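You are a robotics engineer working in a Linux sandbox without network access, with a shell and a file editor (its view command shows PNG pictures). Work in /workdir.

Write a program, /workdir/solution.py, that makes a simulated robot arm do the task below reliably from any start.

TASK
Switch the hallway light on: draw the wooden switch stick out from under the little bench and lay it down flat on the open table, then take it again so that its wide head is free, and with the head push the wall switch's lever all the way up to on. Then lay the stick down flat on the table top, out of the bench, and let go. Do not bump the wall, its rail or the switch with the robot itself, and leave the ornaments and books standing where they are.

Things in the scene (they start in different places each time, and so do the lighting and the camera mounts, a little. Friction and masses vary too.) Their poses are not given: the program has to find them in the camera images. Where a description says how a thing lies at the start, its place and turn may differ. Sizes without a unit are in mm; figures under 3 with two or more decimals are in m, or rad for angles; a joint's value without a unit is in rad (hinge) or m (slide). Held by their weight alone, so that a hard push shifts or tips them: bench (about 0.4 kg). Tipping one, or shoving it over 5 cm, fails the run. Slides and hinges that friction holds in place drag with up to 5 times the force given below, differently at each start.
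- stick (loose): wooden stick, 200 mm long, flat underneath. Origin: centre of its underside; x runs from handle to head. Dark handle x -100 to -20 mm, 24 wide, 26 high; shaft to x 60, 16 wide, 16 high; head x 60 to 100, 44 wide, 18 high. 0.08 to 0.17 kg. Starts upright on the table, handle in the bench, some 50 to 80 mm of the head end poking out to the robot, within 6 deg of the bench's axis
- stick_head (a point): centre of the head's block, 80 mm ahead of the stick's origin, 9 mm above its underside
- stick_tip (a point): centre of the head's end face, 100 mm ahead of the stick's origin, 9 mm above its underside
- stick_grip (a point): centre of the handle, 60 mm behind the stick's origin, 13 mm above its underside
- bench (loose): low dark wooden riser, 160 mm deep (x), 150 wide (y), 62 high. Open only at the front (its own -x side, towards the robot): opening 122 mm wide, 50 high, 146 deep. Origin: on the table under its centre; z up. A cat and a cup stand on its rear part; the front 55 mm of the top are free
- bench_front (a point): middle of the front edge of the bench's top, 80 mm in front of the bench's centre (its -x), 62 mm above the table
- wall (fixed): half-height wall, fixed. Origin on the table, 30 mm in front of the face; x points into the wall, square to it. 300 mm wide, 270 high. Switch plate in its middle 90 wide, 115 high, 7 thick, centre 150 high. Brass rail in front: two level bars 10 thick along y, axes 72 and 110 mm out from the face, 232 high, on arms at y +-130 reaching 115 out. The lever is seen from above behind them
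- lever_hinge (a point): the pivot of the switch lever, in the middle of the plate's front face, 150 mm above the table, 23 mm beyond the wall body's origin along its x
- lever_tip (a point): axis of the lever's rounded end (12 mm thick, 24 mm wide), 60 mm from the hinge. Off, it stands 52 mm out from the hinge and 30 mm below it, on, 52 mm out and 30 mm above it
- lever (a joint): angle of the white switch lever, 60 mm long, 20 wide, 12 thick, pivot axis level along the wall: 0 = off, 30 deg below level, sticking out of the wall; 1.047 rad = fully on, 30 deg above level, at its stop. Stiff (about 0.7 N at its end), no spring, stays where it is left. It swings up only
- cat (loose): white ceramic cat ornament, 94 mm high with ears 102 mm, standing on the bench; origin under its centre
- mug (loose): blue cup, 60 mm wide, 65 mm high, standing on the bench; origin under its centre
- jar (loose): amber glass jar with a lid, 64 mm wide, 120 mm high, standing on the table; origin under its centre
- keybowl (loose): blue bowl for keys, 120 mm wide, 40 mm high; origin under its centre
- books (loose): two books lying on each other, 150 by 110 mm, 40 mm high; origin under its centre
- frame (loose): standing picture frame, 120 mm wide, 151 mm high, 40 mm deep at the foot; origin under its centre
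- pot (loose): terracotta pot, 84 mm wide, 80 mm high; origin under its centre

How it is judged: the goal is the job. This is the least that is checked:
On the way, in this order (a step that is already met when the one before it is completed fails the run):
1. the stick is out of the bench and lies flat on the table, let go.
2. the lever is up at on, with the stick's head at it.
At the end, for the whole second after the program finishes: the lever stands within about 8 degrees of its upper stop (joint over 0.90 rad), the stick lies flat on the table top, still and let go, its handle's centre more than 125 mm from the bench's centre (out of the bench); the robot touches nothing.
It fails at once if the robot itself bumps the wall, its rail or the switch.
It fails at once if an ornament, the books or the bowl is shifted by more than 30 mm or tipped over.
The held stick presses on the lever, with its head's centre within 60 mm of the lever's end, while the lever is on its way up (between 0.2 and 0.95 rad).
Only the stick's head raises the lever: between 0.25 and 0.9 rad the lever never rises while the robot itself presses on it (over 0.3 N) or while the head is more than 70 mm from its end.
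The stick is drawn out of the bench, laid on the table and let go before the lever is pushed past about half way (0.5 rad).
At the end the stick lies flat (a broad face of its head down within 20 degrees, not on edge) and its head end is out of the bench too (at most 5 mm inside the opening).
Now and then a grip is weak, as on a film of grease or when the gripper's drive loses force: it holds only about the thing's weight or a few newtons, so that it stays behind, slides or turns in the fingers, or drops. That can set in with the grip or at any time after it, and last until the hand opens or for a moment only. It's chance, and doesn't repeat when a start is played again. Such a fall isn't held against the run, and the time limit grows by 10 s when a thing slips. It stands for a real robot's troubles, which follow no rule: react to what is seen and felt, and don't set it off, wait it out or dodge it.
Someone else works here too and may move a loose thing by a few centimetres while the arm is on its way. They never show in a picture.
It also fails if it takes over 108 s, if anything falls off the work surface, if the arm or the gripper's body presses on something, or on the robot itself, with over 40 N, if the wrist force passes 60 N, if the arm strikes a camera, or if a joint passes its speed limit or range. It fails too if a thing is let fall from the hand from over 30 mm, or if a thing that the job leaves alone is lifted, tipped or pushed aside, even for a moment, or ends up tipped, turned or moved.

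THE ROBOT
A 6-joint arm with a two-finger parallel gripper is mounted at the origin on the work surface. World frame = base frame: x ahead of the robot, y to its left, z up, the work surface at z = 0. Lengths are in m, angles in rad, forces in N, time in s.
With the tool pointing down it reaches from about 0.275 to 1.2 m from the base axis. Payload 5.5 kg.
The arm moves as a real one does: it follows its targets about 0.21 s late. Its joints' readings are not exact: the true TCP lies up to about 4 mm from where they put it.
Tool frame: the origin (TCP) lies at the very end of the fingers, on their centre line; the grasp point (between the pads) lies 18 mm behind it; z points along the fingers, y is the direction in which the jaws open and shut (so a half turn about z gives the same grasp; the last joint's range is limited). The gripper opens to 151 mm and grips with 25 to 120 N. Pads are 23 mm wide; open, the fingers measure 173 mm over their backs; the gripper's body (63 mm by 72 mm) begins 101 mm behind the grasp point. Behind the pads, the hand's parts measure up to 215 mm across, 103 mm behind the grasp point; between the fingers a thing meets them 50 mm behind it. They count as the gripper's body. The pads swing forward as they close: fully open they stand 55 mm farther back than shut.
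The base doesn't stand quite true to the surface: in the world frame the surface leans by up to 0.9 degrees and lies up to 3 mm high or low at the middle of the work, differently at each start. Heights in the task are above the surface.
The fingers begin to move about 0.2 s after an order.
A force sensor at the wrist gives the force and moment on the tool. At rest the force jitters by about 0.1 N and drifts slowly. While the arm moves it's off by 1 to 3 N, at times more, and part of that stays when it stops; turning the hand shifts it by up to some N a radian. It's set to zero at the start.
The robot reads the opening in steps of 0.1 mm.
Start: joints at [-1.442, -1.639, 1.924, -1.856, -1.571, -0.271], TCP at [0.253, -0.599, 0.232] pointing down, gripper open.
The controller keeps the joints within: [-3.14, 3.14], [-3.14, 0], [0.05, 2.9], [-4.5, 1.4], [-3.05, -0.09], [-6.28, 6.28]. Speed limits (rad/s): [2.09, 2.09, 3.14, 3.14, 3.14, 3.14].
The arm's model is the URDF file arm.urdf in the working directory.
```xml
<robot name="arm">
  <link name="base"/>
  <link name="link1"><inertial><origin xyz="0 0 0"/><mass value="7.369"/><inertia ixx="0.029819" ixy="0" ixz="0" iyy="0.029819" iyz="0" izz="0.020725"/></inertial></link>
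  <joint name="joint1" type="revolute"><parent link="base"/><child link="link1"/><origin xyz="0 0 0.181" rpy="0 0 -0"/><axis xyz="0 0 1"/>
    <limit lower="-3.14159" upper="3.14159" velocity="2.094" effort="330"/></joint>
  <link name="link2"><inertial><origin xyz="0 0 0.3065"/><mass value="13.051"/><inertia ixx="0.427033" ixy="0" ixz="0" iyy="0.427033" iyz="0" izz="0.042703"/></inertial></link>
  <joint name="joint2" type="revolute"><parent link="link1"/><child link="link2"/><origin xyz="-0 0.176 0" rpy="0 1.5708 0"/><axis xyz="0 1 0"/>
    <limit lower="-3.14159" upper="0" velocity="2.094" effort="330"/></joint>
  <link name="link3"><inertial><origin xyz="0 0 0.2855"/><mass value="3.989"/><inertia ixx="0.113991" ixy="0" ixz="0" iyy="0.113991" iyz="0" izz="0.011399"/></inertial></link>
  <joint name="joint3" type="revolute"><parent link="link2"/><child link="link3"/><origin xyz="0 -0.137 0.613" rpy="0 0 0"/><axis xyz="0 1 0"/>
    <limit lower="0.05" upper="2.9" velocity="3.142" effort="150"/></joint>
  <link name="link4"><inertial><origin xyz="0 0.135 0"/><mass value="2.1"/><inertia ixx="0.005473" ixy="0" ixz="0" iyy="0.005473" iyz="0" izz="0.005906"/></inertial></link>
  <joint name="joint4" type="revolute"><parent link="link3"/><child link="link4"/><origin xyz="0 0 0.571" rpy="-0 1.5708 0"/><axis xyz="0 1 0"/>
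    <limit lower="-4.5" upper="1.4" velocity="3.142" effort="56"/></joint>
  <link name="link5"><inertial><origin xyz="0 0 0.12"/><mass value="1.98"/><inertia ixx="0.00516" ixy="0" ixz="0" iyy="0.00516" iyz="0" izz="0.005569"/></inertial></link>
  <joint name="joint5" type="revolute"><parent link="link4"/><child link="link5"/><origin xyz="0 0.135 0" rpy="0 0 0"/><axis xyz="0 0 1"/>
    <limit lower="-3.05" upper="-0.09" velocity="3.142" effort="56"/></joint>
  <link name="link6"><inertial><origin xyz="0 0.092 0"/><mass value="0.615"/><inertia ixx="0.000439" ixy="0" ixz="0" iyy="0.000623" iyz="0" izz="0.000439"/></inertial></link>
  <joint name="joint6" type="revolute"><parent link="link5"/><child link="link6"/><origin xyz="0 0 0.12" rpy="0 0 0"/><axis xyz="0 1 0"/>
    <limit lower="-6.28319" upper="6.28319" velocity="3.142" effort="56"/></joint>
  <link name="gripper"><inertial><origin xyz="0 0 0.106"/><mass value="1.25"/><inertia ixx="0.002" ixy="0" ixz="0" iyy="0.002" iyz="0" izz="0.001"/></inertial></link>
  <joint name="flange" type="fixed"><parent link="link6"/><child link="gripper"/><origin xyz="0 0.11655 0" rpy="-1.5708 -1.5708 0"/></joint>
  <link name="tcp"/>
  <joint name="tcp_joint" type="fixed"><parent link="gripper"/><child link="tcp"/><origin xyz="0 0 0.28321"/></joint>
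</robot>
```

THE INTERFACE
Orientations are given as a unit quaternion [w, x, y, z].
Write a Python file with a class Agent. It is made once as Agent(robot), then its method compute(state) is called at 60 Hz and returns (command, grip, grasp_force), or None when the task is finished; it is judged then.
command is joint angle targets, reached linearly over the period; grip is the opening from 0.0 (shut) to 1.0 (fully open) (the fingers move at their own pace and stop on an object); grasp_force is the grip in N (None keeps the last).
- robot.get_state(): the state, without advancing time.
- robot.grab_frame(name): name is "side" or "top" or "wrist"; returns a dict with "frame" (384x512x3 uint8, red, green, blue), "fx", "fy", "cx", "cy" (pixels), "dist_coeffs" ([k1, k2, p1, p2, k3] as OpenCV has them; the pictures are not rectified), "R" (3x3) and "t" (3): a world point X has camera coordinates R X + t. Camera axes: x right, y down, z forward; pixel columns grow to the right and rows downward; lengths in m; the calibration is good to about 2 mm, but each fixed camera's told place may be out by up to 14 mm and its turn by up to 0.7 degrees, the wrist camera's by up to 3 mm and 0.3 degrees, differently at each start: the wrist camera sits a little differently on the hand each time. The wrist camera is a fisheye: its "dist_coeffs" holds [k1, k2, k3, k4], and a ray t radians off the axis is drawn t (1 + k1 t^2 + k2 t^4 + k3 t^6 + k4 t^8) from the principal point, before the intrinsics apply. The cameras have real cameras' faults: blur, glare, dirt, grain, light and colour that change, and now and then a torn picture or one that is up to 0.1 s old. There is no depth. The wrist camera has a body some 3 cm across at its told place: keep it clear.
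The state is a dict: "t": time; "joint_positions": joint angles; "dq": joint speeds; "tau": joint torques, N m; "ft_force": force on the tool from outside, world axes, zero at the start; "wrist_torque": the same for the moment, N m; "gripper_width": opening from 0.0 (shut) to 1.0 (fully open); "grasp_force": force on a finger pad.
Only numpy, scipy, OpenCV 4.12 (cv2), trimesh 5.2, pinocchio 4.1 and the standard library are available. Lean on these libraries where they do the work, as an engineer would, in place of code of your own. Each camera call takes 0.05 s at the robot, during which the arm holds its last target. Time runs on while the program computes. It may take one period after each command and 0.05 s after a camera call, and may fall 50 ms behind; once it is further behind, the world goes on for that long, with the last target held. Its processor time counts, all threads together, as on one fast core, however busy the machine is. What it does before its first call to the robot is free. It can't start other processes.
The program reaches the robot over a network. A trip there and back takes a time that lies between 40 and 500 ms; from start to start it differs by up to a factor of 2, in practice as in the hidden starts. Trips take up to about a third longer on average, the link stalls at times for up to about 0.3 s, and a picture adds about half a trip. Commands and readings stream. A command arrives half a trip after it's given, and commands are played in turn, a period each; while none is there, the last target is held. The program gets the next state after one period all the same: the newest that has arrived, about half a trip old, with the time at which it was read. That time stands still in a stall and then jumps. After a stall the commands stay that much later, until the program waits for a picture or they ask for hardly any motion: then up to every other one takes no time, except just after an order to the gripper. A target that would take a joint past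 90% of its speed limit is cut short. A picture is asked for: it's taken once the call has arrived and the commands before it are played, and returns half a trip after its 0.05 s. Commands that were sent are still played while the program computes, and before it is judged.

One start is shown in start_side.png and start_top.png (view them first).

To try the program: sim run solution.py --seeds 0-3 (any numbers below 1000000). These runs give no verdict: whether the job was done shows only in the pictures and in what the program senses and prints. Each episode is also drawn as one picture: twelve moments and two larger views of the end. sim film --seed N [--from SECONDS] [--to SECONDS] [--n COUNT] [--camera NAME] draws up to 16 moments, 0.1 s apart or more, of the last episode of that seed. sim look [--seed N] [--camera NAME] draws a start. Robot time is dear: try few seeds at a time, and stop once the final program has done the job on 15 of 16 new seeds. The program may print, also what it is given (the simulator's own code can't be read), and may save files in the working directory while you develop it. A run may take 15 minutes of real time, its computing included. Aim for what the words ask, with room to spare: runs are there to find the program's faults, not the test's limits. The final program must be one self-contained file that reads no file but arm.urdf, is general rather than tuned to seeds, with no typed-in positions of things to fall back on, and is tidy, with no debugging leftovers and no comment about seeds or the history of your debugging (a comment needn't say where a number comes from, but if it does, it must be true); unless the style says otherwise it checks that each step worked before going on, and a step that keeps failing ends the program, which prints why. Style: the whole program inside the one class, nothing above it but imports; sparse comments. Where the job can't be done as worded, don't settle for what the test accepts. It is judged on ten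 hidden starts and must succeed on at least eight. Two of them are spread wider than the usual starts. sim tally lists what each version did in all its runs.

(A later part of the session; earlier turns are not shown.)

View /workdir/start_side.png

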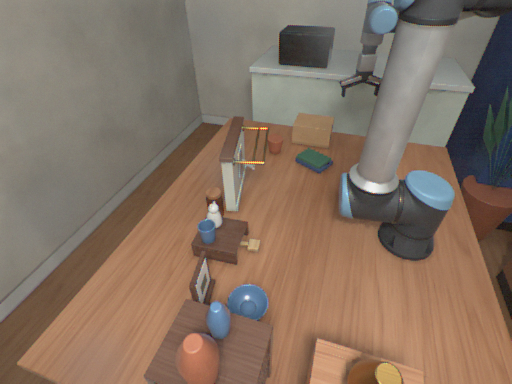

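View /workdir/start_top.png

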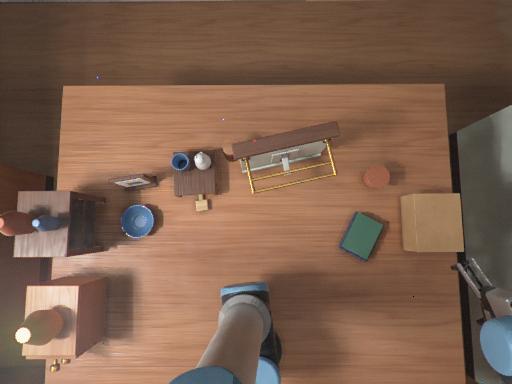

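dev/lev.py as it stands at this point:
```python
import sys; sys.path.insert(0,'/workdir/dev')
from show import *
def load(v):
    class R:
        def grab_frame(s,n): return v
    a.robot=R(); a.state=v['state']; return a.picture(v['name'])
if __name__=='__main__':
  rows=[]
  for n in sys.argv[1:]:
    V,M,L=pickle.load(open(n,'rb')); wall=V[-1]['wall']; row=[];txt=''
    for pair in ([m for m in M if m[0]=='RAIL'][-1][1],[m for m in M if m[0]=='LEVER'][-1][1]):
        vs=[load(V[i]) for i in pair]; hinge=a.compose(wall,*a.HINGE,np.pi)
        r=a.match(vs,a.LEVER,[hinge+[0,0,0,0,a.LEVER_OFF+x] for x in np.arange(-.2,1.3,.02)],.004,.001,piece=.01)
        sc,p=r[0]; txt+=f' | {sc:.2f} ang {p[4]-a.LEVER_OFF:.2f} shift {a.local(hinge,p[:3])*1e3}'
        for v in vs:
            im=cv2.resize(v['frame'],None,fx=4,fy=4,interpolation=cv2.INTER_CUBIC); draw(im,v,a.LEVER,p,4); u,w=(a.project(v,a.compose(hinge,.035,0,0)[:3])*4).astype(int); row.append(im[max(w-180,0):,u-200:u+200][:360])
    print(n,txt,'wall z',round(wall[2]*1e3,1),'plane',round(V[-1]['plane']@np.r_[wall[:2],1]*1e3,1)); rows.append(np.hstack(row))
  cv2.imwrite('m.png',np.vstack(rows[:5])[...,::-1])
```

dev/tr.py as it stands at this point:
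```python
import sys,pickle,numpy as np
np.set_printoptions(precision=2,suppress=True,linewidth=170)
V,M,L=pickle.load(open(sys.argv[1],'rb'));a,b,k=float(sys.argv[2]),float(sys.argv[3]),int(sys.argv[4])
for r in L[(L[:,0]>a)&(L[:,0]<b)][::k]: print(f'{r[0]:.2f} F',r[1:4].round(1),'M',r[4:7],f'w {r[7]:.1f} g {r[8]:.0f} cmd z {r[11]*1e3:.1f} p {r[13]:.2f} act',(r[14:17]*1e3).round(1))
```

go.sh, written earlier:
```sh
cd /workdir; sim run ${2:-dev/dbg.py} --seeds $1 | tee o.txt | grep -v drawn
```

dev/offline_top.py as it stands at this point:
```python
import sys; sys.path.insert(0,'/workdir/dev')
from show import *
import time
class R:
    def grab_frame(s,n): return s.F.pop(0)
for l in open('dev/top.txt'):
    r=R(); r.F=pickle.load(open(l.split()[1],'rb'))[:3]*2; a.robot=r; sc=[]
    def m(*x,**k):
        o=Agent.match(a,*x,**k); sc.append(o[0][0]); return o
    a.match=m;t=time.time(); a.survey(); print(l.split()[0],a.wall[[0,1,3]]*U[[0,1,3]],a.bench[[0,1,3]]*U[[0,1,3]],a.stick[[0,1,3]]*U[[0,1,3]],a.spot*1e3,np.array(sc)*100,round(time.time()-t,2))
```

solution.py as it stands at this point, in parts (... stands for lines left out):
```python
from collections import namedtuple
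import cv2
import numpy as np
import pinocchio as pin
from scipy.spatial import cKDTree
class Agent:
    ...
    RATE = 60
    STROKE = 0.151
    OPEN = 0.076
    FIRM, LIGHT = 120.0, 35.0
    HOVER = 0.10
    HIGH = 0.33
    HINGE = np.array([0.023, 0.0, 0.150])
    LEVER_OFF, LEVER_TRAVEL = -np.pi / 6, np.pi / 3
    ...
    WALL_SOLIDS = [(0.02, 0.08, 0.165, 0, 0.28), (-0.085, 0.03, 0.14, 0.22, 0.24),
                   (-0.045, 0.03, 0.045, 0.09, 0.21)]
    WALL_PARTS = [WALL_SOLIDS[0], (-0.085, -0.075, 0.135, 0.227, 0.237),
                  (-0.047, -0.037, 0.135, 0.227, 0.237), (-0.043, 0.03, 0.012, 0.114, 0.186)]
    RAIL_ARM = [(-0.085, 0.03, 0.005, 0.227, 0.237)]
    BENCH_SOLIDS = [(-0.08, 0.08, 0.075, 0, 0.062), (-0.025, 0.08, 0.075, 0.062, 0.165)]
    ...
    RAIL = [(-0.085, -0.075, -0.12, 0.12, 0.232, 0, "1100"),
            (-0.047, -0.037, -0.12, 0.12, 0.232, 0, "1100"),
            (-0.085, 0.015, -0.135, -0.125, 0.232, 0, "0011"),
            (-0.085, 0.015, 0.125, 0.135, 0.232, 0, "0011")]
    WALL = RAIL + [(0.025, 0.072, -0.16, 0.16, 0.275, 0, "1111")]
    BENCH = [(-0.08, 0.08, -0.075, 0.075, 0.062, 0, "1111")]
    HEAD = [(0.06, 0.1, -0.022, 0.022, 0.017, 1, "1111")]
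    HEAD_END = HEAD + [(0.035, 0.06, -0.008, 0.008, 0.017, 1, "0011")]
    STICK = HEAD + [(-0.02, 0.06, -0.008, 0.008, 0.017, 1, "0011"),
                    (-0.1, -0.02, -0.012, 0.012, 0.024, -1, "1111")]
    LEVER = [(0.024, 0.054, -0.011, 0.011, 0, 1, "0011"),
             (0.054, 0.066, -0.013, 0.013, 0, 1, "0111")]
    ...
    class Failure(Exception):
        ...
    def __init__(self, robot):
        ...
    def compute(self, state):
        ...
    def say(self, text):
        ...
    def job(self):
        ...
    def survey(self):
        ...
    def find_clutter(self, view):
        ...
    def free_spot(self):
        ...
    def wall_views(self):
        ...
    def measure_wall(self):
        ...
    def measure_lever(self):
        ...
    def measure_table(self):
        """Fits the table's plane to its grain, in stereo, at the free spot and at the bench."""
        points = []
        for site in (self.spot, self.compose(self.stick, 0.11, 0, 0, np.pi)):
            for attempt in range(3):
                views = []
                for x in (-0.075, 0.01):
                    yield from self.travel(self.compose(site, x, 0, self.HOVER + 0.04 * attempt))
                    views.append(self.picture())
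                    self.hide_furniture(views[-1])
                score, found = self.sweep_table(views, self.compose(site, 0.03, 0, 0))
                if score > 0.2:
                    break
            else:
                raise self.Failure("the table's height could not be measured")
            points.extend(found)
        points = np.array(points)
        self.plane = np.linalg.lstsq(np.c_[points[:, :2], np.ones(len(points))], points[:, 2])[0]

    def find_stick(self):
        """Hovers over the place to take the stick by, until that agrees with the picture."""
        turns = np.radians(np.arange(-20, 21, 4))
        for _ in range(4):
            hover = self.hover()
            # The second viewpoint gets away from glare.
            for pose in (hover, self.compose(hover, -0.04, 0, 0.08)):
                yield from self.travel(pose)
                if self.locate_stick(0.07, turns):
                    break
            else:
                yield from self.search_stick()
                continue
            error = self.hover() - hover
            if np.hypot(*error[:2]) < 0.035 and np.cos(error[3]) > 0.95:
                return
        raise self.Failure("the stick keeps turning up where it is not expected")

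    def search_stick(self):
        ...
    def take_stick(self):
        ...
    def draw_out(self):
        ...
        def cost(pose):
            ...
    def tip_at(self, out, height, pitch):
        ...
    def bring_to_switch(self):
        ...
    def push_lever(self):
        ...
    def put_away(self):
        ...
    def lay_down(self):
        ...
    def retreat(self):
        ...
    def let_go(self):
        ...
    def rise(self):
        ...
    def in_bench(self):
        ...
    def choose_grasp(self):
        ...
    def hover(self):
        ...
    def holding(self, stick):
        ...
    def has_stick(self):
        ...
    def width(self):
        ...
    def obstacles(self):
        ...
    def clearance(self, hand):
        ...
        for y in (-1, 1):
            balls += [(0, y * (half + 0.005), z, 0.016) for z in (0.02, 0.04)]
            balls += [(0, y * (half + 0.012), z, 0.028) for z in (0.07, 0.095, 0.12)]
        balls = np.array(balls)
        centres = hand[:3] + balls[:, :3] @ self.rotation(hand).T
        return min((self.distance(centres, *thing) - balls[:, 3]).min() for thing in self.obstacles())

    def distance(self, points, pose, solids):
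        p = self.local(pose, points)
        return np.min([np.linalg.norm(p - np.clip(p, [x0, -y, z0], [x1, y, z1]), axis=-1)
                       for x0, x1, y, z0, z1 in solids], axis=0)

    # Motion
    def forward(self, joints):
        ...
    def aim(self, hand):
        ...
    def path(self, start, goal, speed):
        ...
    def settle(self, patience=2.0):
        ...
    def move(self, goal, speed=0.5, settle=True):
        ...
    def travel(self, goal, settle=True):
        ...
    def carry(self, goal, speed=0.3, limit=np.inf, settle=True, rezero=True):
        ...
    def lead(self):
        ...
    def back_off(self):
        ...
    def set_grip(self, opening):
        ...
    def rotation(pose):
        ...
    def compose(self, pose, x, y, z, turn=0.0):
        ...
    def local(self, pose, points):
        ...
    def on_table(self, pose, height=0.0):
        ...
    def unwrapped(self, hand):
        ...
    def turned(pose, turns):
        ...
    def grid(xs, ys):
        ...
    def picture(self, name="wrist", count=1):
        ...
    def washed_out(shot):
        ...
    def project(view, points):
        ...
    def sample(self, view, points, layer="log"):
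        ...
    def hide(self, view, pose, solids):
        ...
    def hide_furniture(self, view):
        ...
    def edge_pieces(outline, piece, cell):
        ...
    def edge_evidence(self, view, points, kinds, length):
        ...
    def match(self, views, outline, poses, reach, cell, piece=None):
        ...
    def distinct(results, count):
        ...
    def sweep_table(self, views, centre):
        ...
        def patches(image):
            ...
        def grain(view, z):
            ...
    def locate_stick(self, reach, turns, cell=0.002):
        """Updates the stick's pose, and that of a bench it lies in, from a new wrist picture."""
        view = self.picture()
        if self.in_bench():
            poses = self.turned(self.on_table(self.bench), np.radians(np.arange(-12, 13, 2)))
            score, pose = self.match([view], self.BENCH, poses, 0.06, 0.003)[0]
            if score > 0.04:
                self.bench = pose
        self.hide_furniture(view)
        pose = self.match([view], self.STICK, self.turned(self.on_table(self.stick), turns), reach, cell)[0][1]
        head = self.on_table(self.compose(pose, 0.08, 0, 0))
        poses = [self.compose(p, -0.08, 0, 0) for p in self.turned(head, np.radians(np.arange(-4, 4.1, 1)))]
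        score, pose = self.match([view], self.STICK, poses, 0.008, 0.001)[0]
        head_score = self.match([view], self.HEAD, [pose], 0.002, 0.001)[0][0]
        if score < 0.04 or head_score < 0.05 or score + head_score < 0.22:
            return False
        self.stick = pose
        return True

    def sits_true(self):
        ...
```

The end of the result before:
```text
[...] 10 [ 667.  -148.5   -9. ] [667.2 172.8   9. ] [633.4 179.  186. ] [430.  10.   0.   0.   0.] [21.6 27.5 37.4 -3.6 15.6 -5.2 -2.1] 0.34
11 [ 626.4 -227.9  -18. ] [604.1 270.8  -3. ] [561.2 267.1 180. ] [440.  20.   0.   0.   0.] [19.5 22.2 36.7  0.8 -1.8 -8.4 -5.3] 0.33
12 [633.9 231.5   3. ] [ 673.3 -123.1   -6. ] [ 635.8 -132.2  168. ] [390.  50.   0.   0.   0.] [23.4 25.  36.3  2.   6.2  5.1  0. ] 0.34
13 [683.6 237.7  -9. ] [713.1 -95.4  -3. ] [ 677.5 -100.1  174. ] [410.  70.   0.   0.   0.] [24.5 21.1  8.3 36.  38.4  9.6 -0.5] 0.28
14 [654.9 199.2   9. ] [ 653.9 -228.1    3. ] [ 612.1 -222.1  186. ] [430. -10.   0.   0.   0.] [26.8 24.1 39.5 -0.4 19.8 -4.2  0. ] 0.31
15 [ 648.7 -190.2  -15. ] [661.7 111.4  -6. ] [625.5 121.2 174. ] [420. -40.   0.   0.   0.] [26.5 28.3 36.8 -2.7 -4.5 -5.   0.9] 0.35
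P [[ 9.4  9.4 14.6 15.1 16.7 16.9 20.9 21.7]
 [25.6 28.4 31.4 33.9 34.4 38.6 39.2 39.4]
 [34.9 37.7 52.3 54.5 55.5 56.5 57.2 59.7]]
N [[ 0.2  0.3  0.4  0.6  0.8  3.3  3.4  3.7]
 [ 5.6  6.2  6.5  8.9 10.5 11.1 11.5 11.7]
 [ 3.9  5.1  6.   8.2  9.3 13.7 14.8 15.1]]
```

```bash
cd /workdir; python3 - <<'E'
s=open('solution.py').read()
def R(a,b):
    global s
    assert s.count(a)==1,a
    s=s.replace(a,b)
R("""            # The second viewpoint gets away from glare.
            for pose in (hover, self.compose(hover, -0.04, 0, 0.08)):
                yield from self.travel(pose)
""","""            # The second viewpoint takes in more and gets away from glare.
            for out, up in ((0.01, 0), (0.05, 0.08)):
                step = self.compose(self.stick, out, 0, up) - self.stick
                yield from self.travel(self.kept_clear(hover + step))
""")
R("""                    yield from self.travel(self.compose(site, x, 0, self.HOVER + 0.04 * attempt))
""","""                    pose = self.compose(site, x, 0, self.HOVER + 0.04 * attempt)
                    yield from self.travel(self.kept_clear(pose))
""")
R("""    def distance(self,""","""    def kept_clear(self, hand):
        return hand if self.clearance(hand) > 0.012 else np.r_[hand[:2], self.HIGH, hand[3:]]

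    def distance(self,""")
R("score < 0.04 or head_score < 0.05 or score + head_score < 0.22","score < 0.04 or head_score < 0.12 or score + head_score < 0.24")
open('solution.py','w').write(s)
E
bash dev/go.sh 3,4,6,7,8,9
```

```text
seed 3: ran (54.58 s, 0.53 s of it while the program computed)
  peaks (forces smoothed over 0.04 s; joint_speed as a share of its limit): {'wrist_N': 14.09, 'joint_speed': 0.66}
  printed:
    /workdir/data/r_67337842.pkl
    [  8.8 s] plane 0.93 at [412.5 -17.9  -3.2] slopes [0. 9.]
    [ 11.4 s] plane 0.61 at [ 508.9 -178.6   -3.2] slopes [3. 0.]
    [ 41.3 s] contact [-1.6 -0.5 -9. ] stick [523.4 185.5 132.6   2.   19.9] above 135.0
    [ 42.0 s] the lever's stop is felt
    [ 53.0 s] the lever is seen at 1.10 rad
    [ 53.0 s] the light is on and the stick lies on the table
seed 4: ran (61.75 s, 0.47 s of it while the program computed)
  peaks (forces smoothed over 0.04 s; joint_speed as a share of its limit): {'wrist_N': 19.76, 'joint_speed': 0.62}
  printed:
    /workdir/data/r_52247915.pkl
    [  8.3 s] plane 0.83 at [452.5  -7.9   2.1] slopes [-18.  -3.]
    [ 11.2 s] plane 0.48 at [522.9 192.1  -0.2] slopes [-18.  -9.]
    [ 30.5 s] the stick slipped from the fingers
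    [ 48.1 s] contact [-2.6 -0.3 -8.6] stick [ 582.3 -168.6  132.9   -4.3   19.8] above 132.2
    [ 48.6 s] the lever's stop is felt
    [ 53.8 s] contact [-1.   1.4  5.3] stick [430.  -10.    3.   -4.3   0. ] above 0.4
    [ 60.1 s] the lever is seen at 1.10 rad
    [ 60.1 s] the light is on and the stick lies on the table
seed 6: ran (105.4 s, 0.57 s of it while the program computed)
  peaks (forces smoothed over 0.04 s; joint_speed as a share of its limit): {'wrist_N': 19.64, 'joint_speed': 0.68}
  printed:
    /workdir/data/r_58143499.pkl
    [  8.8 s] plane 1.01 at [402.5 -37.9   6.9] slopes [-12.   3.]
    [ 11.5 s] plane 0.68 at [ 515.6 -204.5    6.4] slopes [-6. -6.]
    [ 21.5 s] contact [-1.7  1.3  6.5] stick [ 415.9 -212.2    7.3 -174.     0. ] above 0.1
    [ 35.8 s] the stick has shifted in the fingers
    [ 40.1 s] contact [-0.4  1.2  5. ] stick [380.  -40.    8.6   8.4   0. ] above 1.5
    [ 48.2 s] the stick has shifted in the fingers
    [ 60.6 s] the stick has shifted in the fingers
    [ 73.1 s] the stick has shifted in the fingers
    [ 77.1 s] contact [-2.3  0.6  7.2] stick [380.  -40.    9.2   8.4   0. ] above 2.1
    [ 84.9 s] the stick has shifted in the fingers
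    [ 97.2 s] the stick has shifted in the fingers
    [103.9 s] giving up: the lever is still not on after repeated tries
seed 7: ran (78.91 s, 0.49 s of it while the program computed)
  peaks (forces smoothed over 0.04 s; joint_speed as a share of its limit): {'wrist_N': 21.3, 'joint_speed': 0.68}
  printed:
    /workdir/data/r_60738354.pkl
    [  9.6 s] plane 0.55 at [392.5 -37.9   0.1] slopes [-12.   6.]
    [ 12.6 s] plane 0.48 at [ 498.1 -173.2   -0.6] slopes [-18.  -6.]
    [ 32.4 s] the stick slipped from the fingers
    [ 46.0 s] the stick has shifted in the fingers
    [ 51.2 s] contact [-1.6 -0.   5.8] stick [370.  -40.    0.9  -8.    0. ] above 0.5
    [ 65.0 s] contact [-1.5  0.4 -9. ] stick [510.  207.7 135.6  -8.   19.2] above 137.8
    [ 65.7 s] the lever's stop is felt
    [ 77.3 s] the lever is seen at 1.02 rad
    [ 77.3 s] the light is on and the stick lies on the table
seed 8: ran (54.81 s, 0.59 s of it while the program computed)
  peaks (forces smoothed over 0.04 s; joint_speed as a share of its limit): {'wrist_N': 20.43, 'joint_speed': 0.62}
  printed:
    /workdir/data/r_40198649.pkl
    [  8.4 s] plane 0.68 at [412.5  -7.9   0.7] slopes [ 6. -6.]
    [ 11.3 s] plane 0.52 at [546.2 152.    0. ] slopes [-6. -6.]
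    [ 21.3 s] contact [-1.5 -0.2  6. ] stick [ 460.4  180.2   -0.2 -190.     0. ] above 0.0
    [ 40.9 s] contact [-2.  -1.1 -8.7] stick [ 567.9 -158.9  131.5    9.6   19.3] above 129.8
    [ 41.6 s] the lever's stop is felt
    [ 53.1 s] the lever is seen at 1.02 rad
    [ 53.1 s] the light is on and the stick lies on the table
seed 9: ran (109.48 s, 0.55 s of it while the program computed)
  peaks (forces smoothed over 0.04 s; joint_speed as a share of its limit): {'wrist_N': 19.74, 'joint_speed': 0.68}
  printed:
    /workdir/data/r_92468754.pkl
    [  8.8 s] plane 1.01 at [422.5  -7.9   2.3] slopes [ 9. -6.]
    [ 11.6 s] plane 0.72 at [ 518.2 -202.4    3.3] slopes [-12.  -6.]
    [ 21.0 s] contact [-1.1  0.5  7.4] stick [ 421.6 -215.3    4.1 -171.     0. ] above 0.5
    [ 35.2 s] the stick has shifted in the fingers
    [ 39.8 s] contact [-0.9  1.3  5.3] stick [400.  -10.    2.9   7.    0. ] above 0.5
    [ 47.7 s] the stick has shifted in the fingers
    [ 59.8 s] the stick has shifted in the fingers
    [ 72.2 s] the stick has shifted in the fingers
    [ 83.5 s] the stick slipped from the fingers
    [ 96.4 s] contact [-1.9 -0.9 -8.8] stick [544.  121.7 131.2   7.   19.8] above 129.9
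    [ 97.1 s] the lever's stop is felt
    [107.9 s] the lever is seen at 1.07 rad
    [107.9 s] the light is on and the stick lies on the table
6 run
```

```bash
cd /workdir; cat > dev/inh.py <<'E'
import sys,glob; sys.path.insert(0,'/workdir/dev')
from lev import *
I=[]
for n in sorted(glob.glob('data/r_*')):
    V,M,L=pickle.load(open(n,'rb'));k=0
    for m in M:
        if m[0]=='STICK' and V[m[1][0]]['state']['grasp_force']>0:
            v=V[m[1][0]];p=m[2][1];st=v['stick']; e=a.local(st,a.compose(p,.1,0,0)[:3])-[.1,0,0]
            print(n,round(m[3]),round(m[2][0],2),'tip err',e*1e3,'pitch',round((p[4]-st[4])*57.3),'g',round(v['state']['grasp_force']),v['grasp'])
            k+=1
            if k<3:
                im=cv2.resize(v['frame'],None,fx=2,fy=2);draw(im,v,a.STICK,p,2);im=im[:640,400:680].copy();cv2.putText(im,n[7:12]+' %d'%m[3],(5,630),0,.7,(255,0,0),2);I.append(im)
I=I[:14];I+=[0*I[0]]*(-len(I)%7); cv2.imwrite('m.png',np.vstack([np.hstack(I[i:i+7]) for i in range(0,len(I),7)])[...,::-1])
E
python3 dev/inh.py; python3 dev/tr.py data/r_52247915.pkl 28.4 31 6;echo;python3 dev/tr.py data/r_60738354.pkl 30 33 6; echo; python3 dev/tr.py data/r_92468754.pkl 81 84 6
```

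View /workdir/m.png

```text
data/r_40198649.pkl 36 0.23 tip err [ -0.4   3.  -10.5] pitch -4 g 130 (-0.05, 0.0, 0.024, 0.007)
data/r_50503210.pkl 32 0.2 tip err [ -0.4   2.  -10.5] pitch -4 g 129 (-0.05, 0.0, 0.024)
data/r_52247915.pkl 43 0.22 tip err [ -1.4   3.  -15.7] pitch -6 g 130 (-0.05, 0.0, 0.024, 0.007)
data/r_58143499.pkl 36 0.18 tip err [ -3.9   2.  -26. ] pitch -10 g 134 (-0.05, 0.0, 0.024, 0.007)
data/r_58143499.pkl 48 0.17 tip err [ -3.9   1.  -26. ] pitch -10 g 131 (-0.05, 0.0, 0.024, 0.007)
data/r_58143499.pkl 61 0.17 tip err [ -2.6   1.  -20.9] pitch -8 g 131 (-0.05, 0.0, 0.024, 0.007)
data/r_58143499.pkl 73 0.18 tip err [ -4.4   2.  -31.3] pitch -12 g 135 (-0.05, 0.0, 0.024, 0.007)
data/r_58143499.pkl 85 0.17 tip err [ -2.6   1.  -20.9] pitch -8 g 131 (-0.05, 0.0, 0.024, 0.007)
data/r_58143499.pkl 97 0.17 tip err [ -2.6   1.  -20.9] pitch -8 g 131 (-0.05, 0.0, 0.024, 0.007)
data/r_60738354.pkl 46 0.24 tip err [ -2.6   3.  -20.9] pitch -8 g 132 (-0.05, 0.0, 0.024, 0.007)
data/r_60738354.pkl 60 0.23 tip err [ -1.4   2.  -15.7] pitch -6 g 130 (-0.05, 0.0, 0.024, 0.007)
data/r_65419672.pkl 34 0.22 tip err [ -1.4   3.  -15.7] pitch -6 g 131 (-0.05, 0.0, 0.024)
data/r_65791875.pkl 35 0.1 tip err [ -2.4   2.  -15.6] pitch -6 g 130 (-0.05, 0.0, 0.024)
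data/r_67337842.pkl 36 0.24 tip err [ -1.4   2.  -15.7] pitch -6 g 131 (-0.05, 0.0, 0.024, 0.007)
data/r_70324598.pkl 35 0.22 tip err [ -0.4   1.  -10.5] pitch -4 g 128 (-0.05, 0.0, 0.024)
data/r_92468754.pkl 35 0.2 tip err [ -1.6   2.  -21. ] pitch -8 g 132 (-0.05, 0.0, 0.024, 0.007)
data/r_92468754.pkl 48 0.2 tip err [ -2.6   1.  -20.9] pitch -8 g 131 (-0.05, 0.0, 0.024, 0.007)
data/r_92468754.pkl 60 0.19 tip err [ -2.6   1.  -20.9] pitch -8 g 131 (-0.05, 0.0, 0.024, 0.007)
data/r_92468754.pkl 72 0.19 tip err [ -2.6   1.  -20.9] pitch -8 g 131 (-0.05, 0.0, 0.024, 0.007)
data/r_92468754.pkl 91 0.19 tip err [ -1.4   1.  -15.7] pitch -6 g 131 (-0.05, 0.0, 0.024, 0.007)
data/r_92883215.pkl 33 0.24 tip err [ -1.4   2.  -15.7] pitch -6 g 128 (-0.05, 0.0, 0.024)
28.41 F [0.6 0.6 0.8] M [ 0.03 -0.02 -0.01] w 76.0 g 0 cmd z 16.2 p 0.00 act [490.2 182.   29.4]
28.51 F [ 0.3  0.5 -0.5] M [ 0.02 -0.02  0.  ] w 76.0 g 0 cmd z 11.4 p 0.00 act [490.2 182.   28.1]
28.60 F [0.5 0.9 0.8] M [ 0.02 -0.01 -0.01] w 76.0 g 0 cmd z 9.6 p 0.00 act [490.3 182.   26.4]
28.70 F [0.2 0.3 0.8] M [ 0.02 -0.02  0.  ] w 76.0 g 0 cmd z 9.6 p 0.00 act [490.3 182.   22.9]
28.81 F [ 0.8  1.2 -0.6] M [ 0.02 -0.01  0.  ] w 76.0 g 0 cmd z 9.6 p 0.00 act [490.3 181.9  17.8]
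28.87 F [ 1.   1.2 -0.1] M [ 0.02 -0.01  0.01] w 76.0 g 0 cmd z 9.6 p 0.00 act [490.2 182.   15.2]
28.98 F [ 0.2  1.3 -0.3] M [0.03 0.   0.01] w 76.0 g 0 cmd z 9.6 p 0.00 act [490.1 181.9  11.7]
29.10 F [ 0.8  1.4 -0.1] M [ 0.05 -0.03  0.01] w 68.3 g 0 cmd z 9.6 p 0.00 act [490.1 181.9  10.4]
29.20 F [ 0.6  1.3 -0.2] M [ 0.04 -0.03  0.01] w 52.4 g 0 cmd z 9.6 p 0.00 act [490.2 181.9   9.9]
29.31 F [ 0.6  0.9 -0.2] M [ 0.04 -0.01  0.01] w 35.0 g 0 cmd z 9.6 p 0.00 act [490.2 181.9   9.7]
29.37 F [ 0.7  0.9 -0.2] M [ 0.01 -0.    0.01] w 25.6 g 0 cmd z 9.6 p 0.00 act [490.2 182.    9.7]
29.51 F [-0.5  1.1  6.5] M [0.1 0.4 0. ] w 22.2 g 37 cmd z 9.6 p 0.00 act [490.7 182.   10. ]
29.59 F [1.  1.5 3.4] M [ 0.22 -0.28 -0.04] w 22.2 g 36 cmd z 9.6 p 0.00 act [490.6 182.   10. ]
29.71 F [0.9 1.1 0.1] M [ 0.12 -0.11  0.  ] w 23.8 g 5 cmd z 13.6 p 0.00 act [490.3 182.    9.7]
29.81 F [ 0.6  1.1 -0.1] M [ 0.1  -0.1   0.01] w 23.8 g 4 cmd z 23.0 p 0.00 act [490.3 182.    9.7]
29.90 F [ 0.6  0.9 -0.7] M [ 0.1  -0.04  0.01] w 23.8 g 4 cmd z 31.8 p 0.00 act [490.2 182.    9.8]
30.01 F [ 0.3  0.4 -0. ] M [ 0.13 -0.03 -0.  ] w 23.8 g 3 cmd z 34.6 p 0.00 act [490.1 182.   12. ]
30.09 F [ 0.4  0.7 -0.4] M [ 0.13 -0.01  0.01] w 23.8 g 3 cmd z 34.7 p 0.00 act [490.  182.   15.7]
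30.19 F [ 0.8  0.5 -0.1] M [ 0.05 -0.01  0.  ] w 23.8 g 3 cmd z 34.7 p 0.00 act [490.1 182.   22.7]
30.29 F [-0.1  0.6  0.4] M [-0.51  0.07  0.01] w 23.0 g 1 cmd z 34.7 p 0.00 act [490.4 182.   29. ]
30.40 F [ 0.6  1.2 -0.5] M [ 0.02 -0.01 -0.01] w 6.1 g 0 cmd z 34.8 p 0.00 act [490.4 181.9  32.5]
30.50 F [ 0.6  1.3 -0.3] M [ 0.04 -0.01  0.01] w 6.0 g 0 cmd z 34.8 p 0.00 act [490.3 181.8  33.8]
30.60 F [1.  0.7 0.4] M [ 0.03 -0.01  0.  ] w 6.0 g 0 cmd z 34.8 p 0.00 act [490.3 181.6  34.4]
30.71 F [0.4 0.8 0. ] M [ 0.03 -0.02  0.  ] w 6.0 g 0 cmd z 34.8 p 0.00 act [490.2 181.3  34.6]
30.81 F [0.5 0.3 1. ] M [ 0.02 -0.01  0.01] w 6.0 g 0 cmd z 34.8 p 0.00 act [490.2 181.   34.7]
30.90 F [ 0.1  0.5 -0.2] M [ 0.02 -0.01  0.  ] w 6.6 g 0 cmd z 34.8 p 0.00 act [490.1 180.7  34.8]

30.02 F [ 0.2 -0.5 -0.2] M [-0.01  0.01  0.01] w 76.0 g 0 cmd z 8.5 p 0.00 act [ 457.3 -177.6   15.6]
30.09 F [-0.5  0.2 -0.6] M [-0.01  0.01 -0.01] w 76.0 g 0 cmd z 8.5 p 0.00 act [ 457.3 -177.6   12.6]
30.21 F [-0.1 -0.4  0. ] M [-0.01  0.01  0.  ] w 76.0 g 0 cmd z 8.5 p 0.00 act [ 457.2 -177.5    9.9]
30.32 F [-0.5 -0.5  0.3] M [-0.    0.01  0.  ] w 63.1 g 0 cmd z 8.5 p 0.00 act [ 457.2 -177.5    9. ]
30.42 F [-0.4 -0.3 -0.1] M [-0.01  0.01 -0.01] w 47.1 g 0 cmd z 8.5 p 0.00 act [ 457.3 -177.6    8.7]
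30.52 F [0.2 0.2 0.1] M [ 0.06 -0.1  -0.  ] w 31.0 g 0 cmd z 8.5 p 0.00 act [ 457.3 -177.5    8.5]
30.61 F [-1.1 -0.2  4.8] M [0.18 0.34 0.  ] w 22.0 g 35 cmd z 8.5 p 0.00 act [ 457.7 -178.     8.9]
30.72 F [-1.4 -0.2  7.6] M [0.19 0.36 0.01] w 22.0 g 36 cmd z 8.5 p 0.00 act [ 457.7 -178.     8.9]
30.80 F [-1.5 -0.2  7.7] M [0.22 0.39 0.01] w 22.0 g 36 cmd z 11.3 p 0.00 act [ 457.7 -178.     8.9]
30.92 F [-1.4 -0.2  7.7] M [0.22 0.4  0.01] w 22.0 g 36 cmd z 20.1 p 0.00 act [ 457.7 -178.     8.9]
31.01 F [ 0.2 -1.1  0.5] M [-0.18 -0.18  0.02] w 22.0 g 35 cmd z 29.5 p 0.00 act [ 457.7 -177.9    9. ]
31.12 F [-0.2 -0.9 -1.2] M [ 0.02 -0.04  0.01] w 22.0 g 35 cmd z 33.5 p 0.00 act [ 457.1 -177.4   10.9]
31.22 F [-0.7 -0.2 -1.7] M [ 0.01 -0.05 -0.  ] w 22.0 g 35 cmd z 33.5 p 0.00 act [ 457.1 -177.4   16.7]
31.29 F [-0.6  0.4 -0.2] M [ 0.02  0.02 -0.  ] w 20.0 g 62 cmd z 33.5 p 0.00 act [ 457.2 -177.5   22.2]
31.40 F [-0.5 -0.1  0.4] M [-0.01 -0.06  0.  ] w 14.4 g 132 cmd z 33.5 p 0.00 act [ 457.4 -177.6   28.5]
31.51 F [-0.3 -0.5 -0.9] M [-0.01 -0.05 -0.01] w 14.4 g 132 cmd z 33.6 p 0.00 act [ 457.4 -177.3   31.6]
31.59 F [-0.1 -0.6 -1.3] M [-0.01 -0.05  0.  ] w 14.4 g 132 cmd z 33.6 p 0.00 act [ 457.2 -176.6   32.6]
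31.71 F [ 0.  -0.5 -1. ] M [-0.03 -0.05 -0.  ] w 14.4 g 132 cmd z 33.7 p 0.00 act [ 456.8 -174.8   33.2]
31.80 F [-0.2 -0.2 -1.1] M [-0.03 -0.06 -0.  ] w 14.4 g 132 cmd z 33.8 p 0.00 act [ 456.5 -172.7   33.4]
31.89 F [-0.2 -0.1 -1.9] M [-0.03 -0.06  0.  ] w 14.4 g 132 cmd z 33.9 p 0.00 act [ 455.9 -169.8   33.5]
32.02 F [-0.9 -0.6 -1.7] M [-0.03 -0.05  0.01] w 14.4 g 132 cmd z 34.0 p 0.00 act [ 454.8 -164.6   33.5]
32.11 F [-1.4 -0.6  0.1] M [-0.02 -0.07  0.  ] w 14.4 g 132 cmd z 34.1 p 0.00 act [ 453.8 -160.    33.6]
32.22 F [-1.1 -0.8 -1.3] M [-0.02 -0.07  0.  ] w 14.4 g 132 cmd z 34.2 p 0.00 act [ 452.1 -153.7   33.7]
32.29 F [ 0.7  0.5 -0.9] M [-0.04 -0.02 -0.  ] w 6.3 g 0 cmd z 34.3 p 0.00 act [ 450.8 -149.    33.9]
32.41 F [ 0.1 -1.4  0.5] M [-0.02 -0.01  0.  ] w 6.0 g 0 cmd z 34.5 p 0.00 act [ 448.  -140.7   34. ]
32.50 F [-0.3  1.6  0.2] M [-0.01 -0.   -0.  ] w 6.0 g 0 cmd z 34.5 p 0.00 act [ 445.3 -133.7   34.1]
32.62 F [-2.  -2.1 -0.7] M [-0.01 -0.01 -0.01] w 6.0 g 0 cmd z 34.5 p 0.00 act [ 441.2 -124.4   34.3]
32.71 F [-1.1  1.1 -0.1] M [0.11 0.05 0.  ] w 6.0 g 0 cmd z 34.5 p 0.00 act [ 437.5 -116.9   34.4]
32.81 F [-0.2 -0.2 -0.8] M [0.1  0.05 0.01] w 6.0 g 0 cmd z 34.5 p 0.00 act [ 434.7 -111.6   34.4]
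32.92 F [-0.4 -0.   0. ] M [0.04 0.02 0.  ] w 20.2 g 0 cmd z 34.5 p 0.00 act [ 433.4 -109.    34.5]

81.01 F [-0.3  0.1 -0.3] M [-0.01 -0.01  0.01] w 76.0 g 0 cmd z 29.2 p 0.00 act [350.2 -15.1  29.5]
81.38 F [-0.7  0.5 -0.1] M [-0. -0.  0.] w 76.0 g 0 cmd z 27.4 p 0.00 act [350.3 -15.1  29.2]
81.47 F [-0.5  0.3 -0.1] M [ 0.   -0.01  0.01] w 76.0 g 0 cmd z 22.7 p 0.00 act [350.3 -15.1  29.2]
81.60 F [-0.3  0.4  0.1] M [-0.01 -0.    0.  ] w 76.0 g 0 cmd z 16.7 p 0.00 act [350.3 -15.2  28.9]
81.68 F [-0.5  0.5  0.4] M [ 0.   -0.01 -0.  ] w 76.0 g 0 cmd z 11.6 p 0.00 act [350.3 -15.2  27.5]
81.79 F [-0.9 -0.7  0.5] M [-0.01 -0.01  0.01] w 76.0 g 0 cmd z 9.2 p 0.00 act [350.4 -15.2  24.1]
81.90 F [-0.2 -0.3 -0.5] M [-0.   -0.01 -0.  ] w 76.0 g 0 cmd z 9.2 p 0.00 act [350.4 -15.2  19.1]
81.97 F [-1.1  0.5 -0.2] M [-0. -0. -0.] w 76.0 g 0 cmd z 9.2 p 0.00 act [350.3 -15.2  16. ]
82.09 F [-0.4  0.2 -0.5] M [ 0.   -0.01  0.  ] w 76.0 g 0 cmd z 9.2 p 0.00 act [350.2 -15.1  11.7]
82.19 F [-0.7  0.5 -0.8] M [-0.01 -0.03 -0.  ] w 74.5 g 0 cmd z 9.2 p 0.00 act [350.2 -15.1  10.2]
82.28 F [-0.7  0.4 -0.9] M [-0.   -0.01 -0.01] w 60.3 g 0 cmd z 9.2 p 0.00 act [350.2 -15.1   9.6]
82.38 F [-0.7  0.3 -0.7] M [-0.   -0.01  0.  ] w 44.3 g 0 cmd z 9.2 p 0.00 act [350.2 -15.1   9.4]
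82.48 F [-0.7  0.3 -0.4] M [-0.   -0.01  0.  ] w 28.3 g 0 cmd z 9.2 p 0.00 act [350.2 -15.1   9.2]
82.59 F [-1.3  0.2  6. ] M [-0.06  0.27 -0.01] w 22.1 g 37 cmd z 9.2 p 0.00 act [350.7 -15.4   9.6]
82.69 F [-1.7  0.4  6.3] M [ 0.03  0.39 -0.01] w 22.1 g 37 cmd z 9.2 p 0.00 act [350.7 -15.4   9.6]
82.76 F [-0.7 -0.2  3.9] M [-0.18 -0.05 -0.04] w 22.1 g 36 cmd z 13.2 p 0.00 act [350.6 -15.4   9.6]
82.88 F [-0.5 -0.  -0.2] M [-0.12 -0.09  0.01] w 23.8 g 4 cmd z 22.5 p 0.00 act [350.3 -15.2   9.2]
82.98 F [-1.   0.3 -1.1] M [-0.1  -0.03 -0.01] w 23.8 g 3 cmd z 31.4 p 0.00 act [350.2 -15.1   9.7]
83.10 F [-1.   0.4 -1. ] M [-0.07 -0.01 -0.01] w 23.8 g 3 cmd z 34.2 p 0.00 act [350.1 -15.1  13.6]
83.17 F [ 0.1  1.5 -1.1] M [ 0.06 -0.    0.01] w 23.8 g 3 cmd z 36.2 p 0.01 act [350.1 -15.1  18.4]
83.29 F [-0.4  0.9  0.4] M [0.06 0.01 0.01] w 23.6 g 3 cmd z 40.7 p 0.02 act [350.4 -15.2  26.6]
83.39 F [-1.5 -0.4 -0.8] M [-0.1   0.04 -0.  ] w 6.2 g 0 cmd z 47.2 p 0.04 act [351.1 -14.3  31.3]
83.48 F [-1.3 -1.3 -0.2] M [-0.2   0.09  0.  ] w 6.0 g 0 cmd z 54.5 p 0.07 act [353.6 -10.1  34.3]
83.58 F [-0.5 -0.6  0.5] M [-0.21  0.14 -0.  ] w 6.0 g 0 cmd z 54.5 p 0.07 act [360.    0.2  38.3]
83.67 F [ 0.1 -1.2  0.1] M [-0.14  0.15 -0.01] w 6.0 g 0 cmd z 54.5 p 0.07 act [369.4  14.8  43.2]
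83.79 F [-1.1 -0.   0.5] M [0.25 0.01 0.02] w 6.0 g 0 cmd z 54.5 p 0.07 act [381.9  34.9  49.5]
83.88 F [ 0.1  0.5 -0.3] M [0.16 0.11 0.01] w 8.6 g 0 cmd z 54.5 p 0.07 act [387.1  44.1  52.3]
83.97 F [-0.1  1.  -1.2] M [0.07 0.14 0.  ] w 20.9 g 0 cmd z 54.5 p 0.07 act [389.3  48.3  53.5]
```

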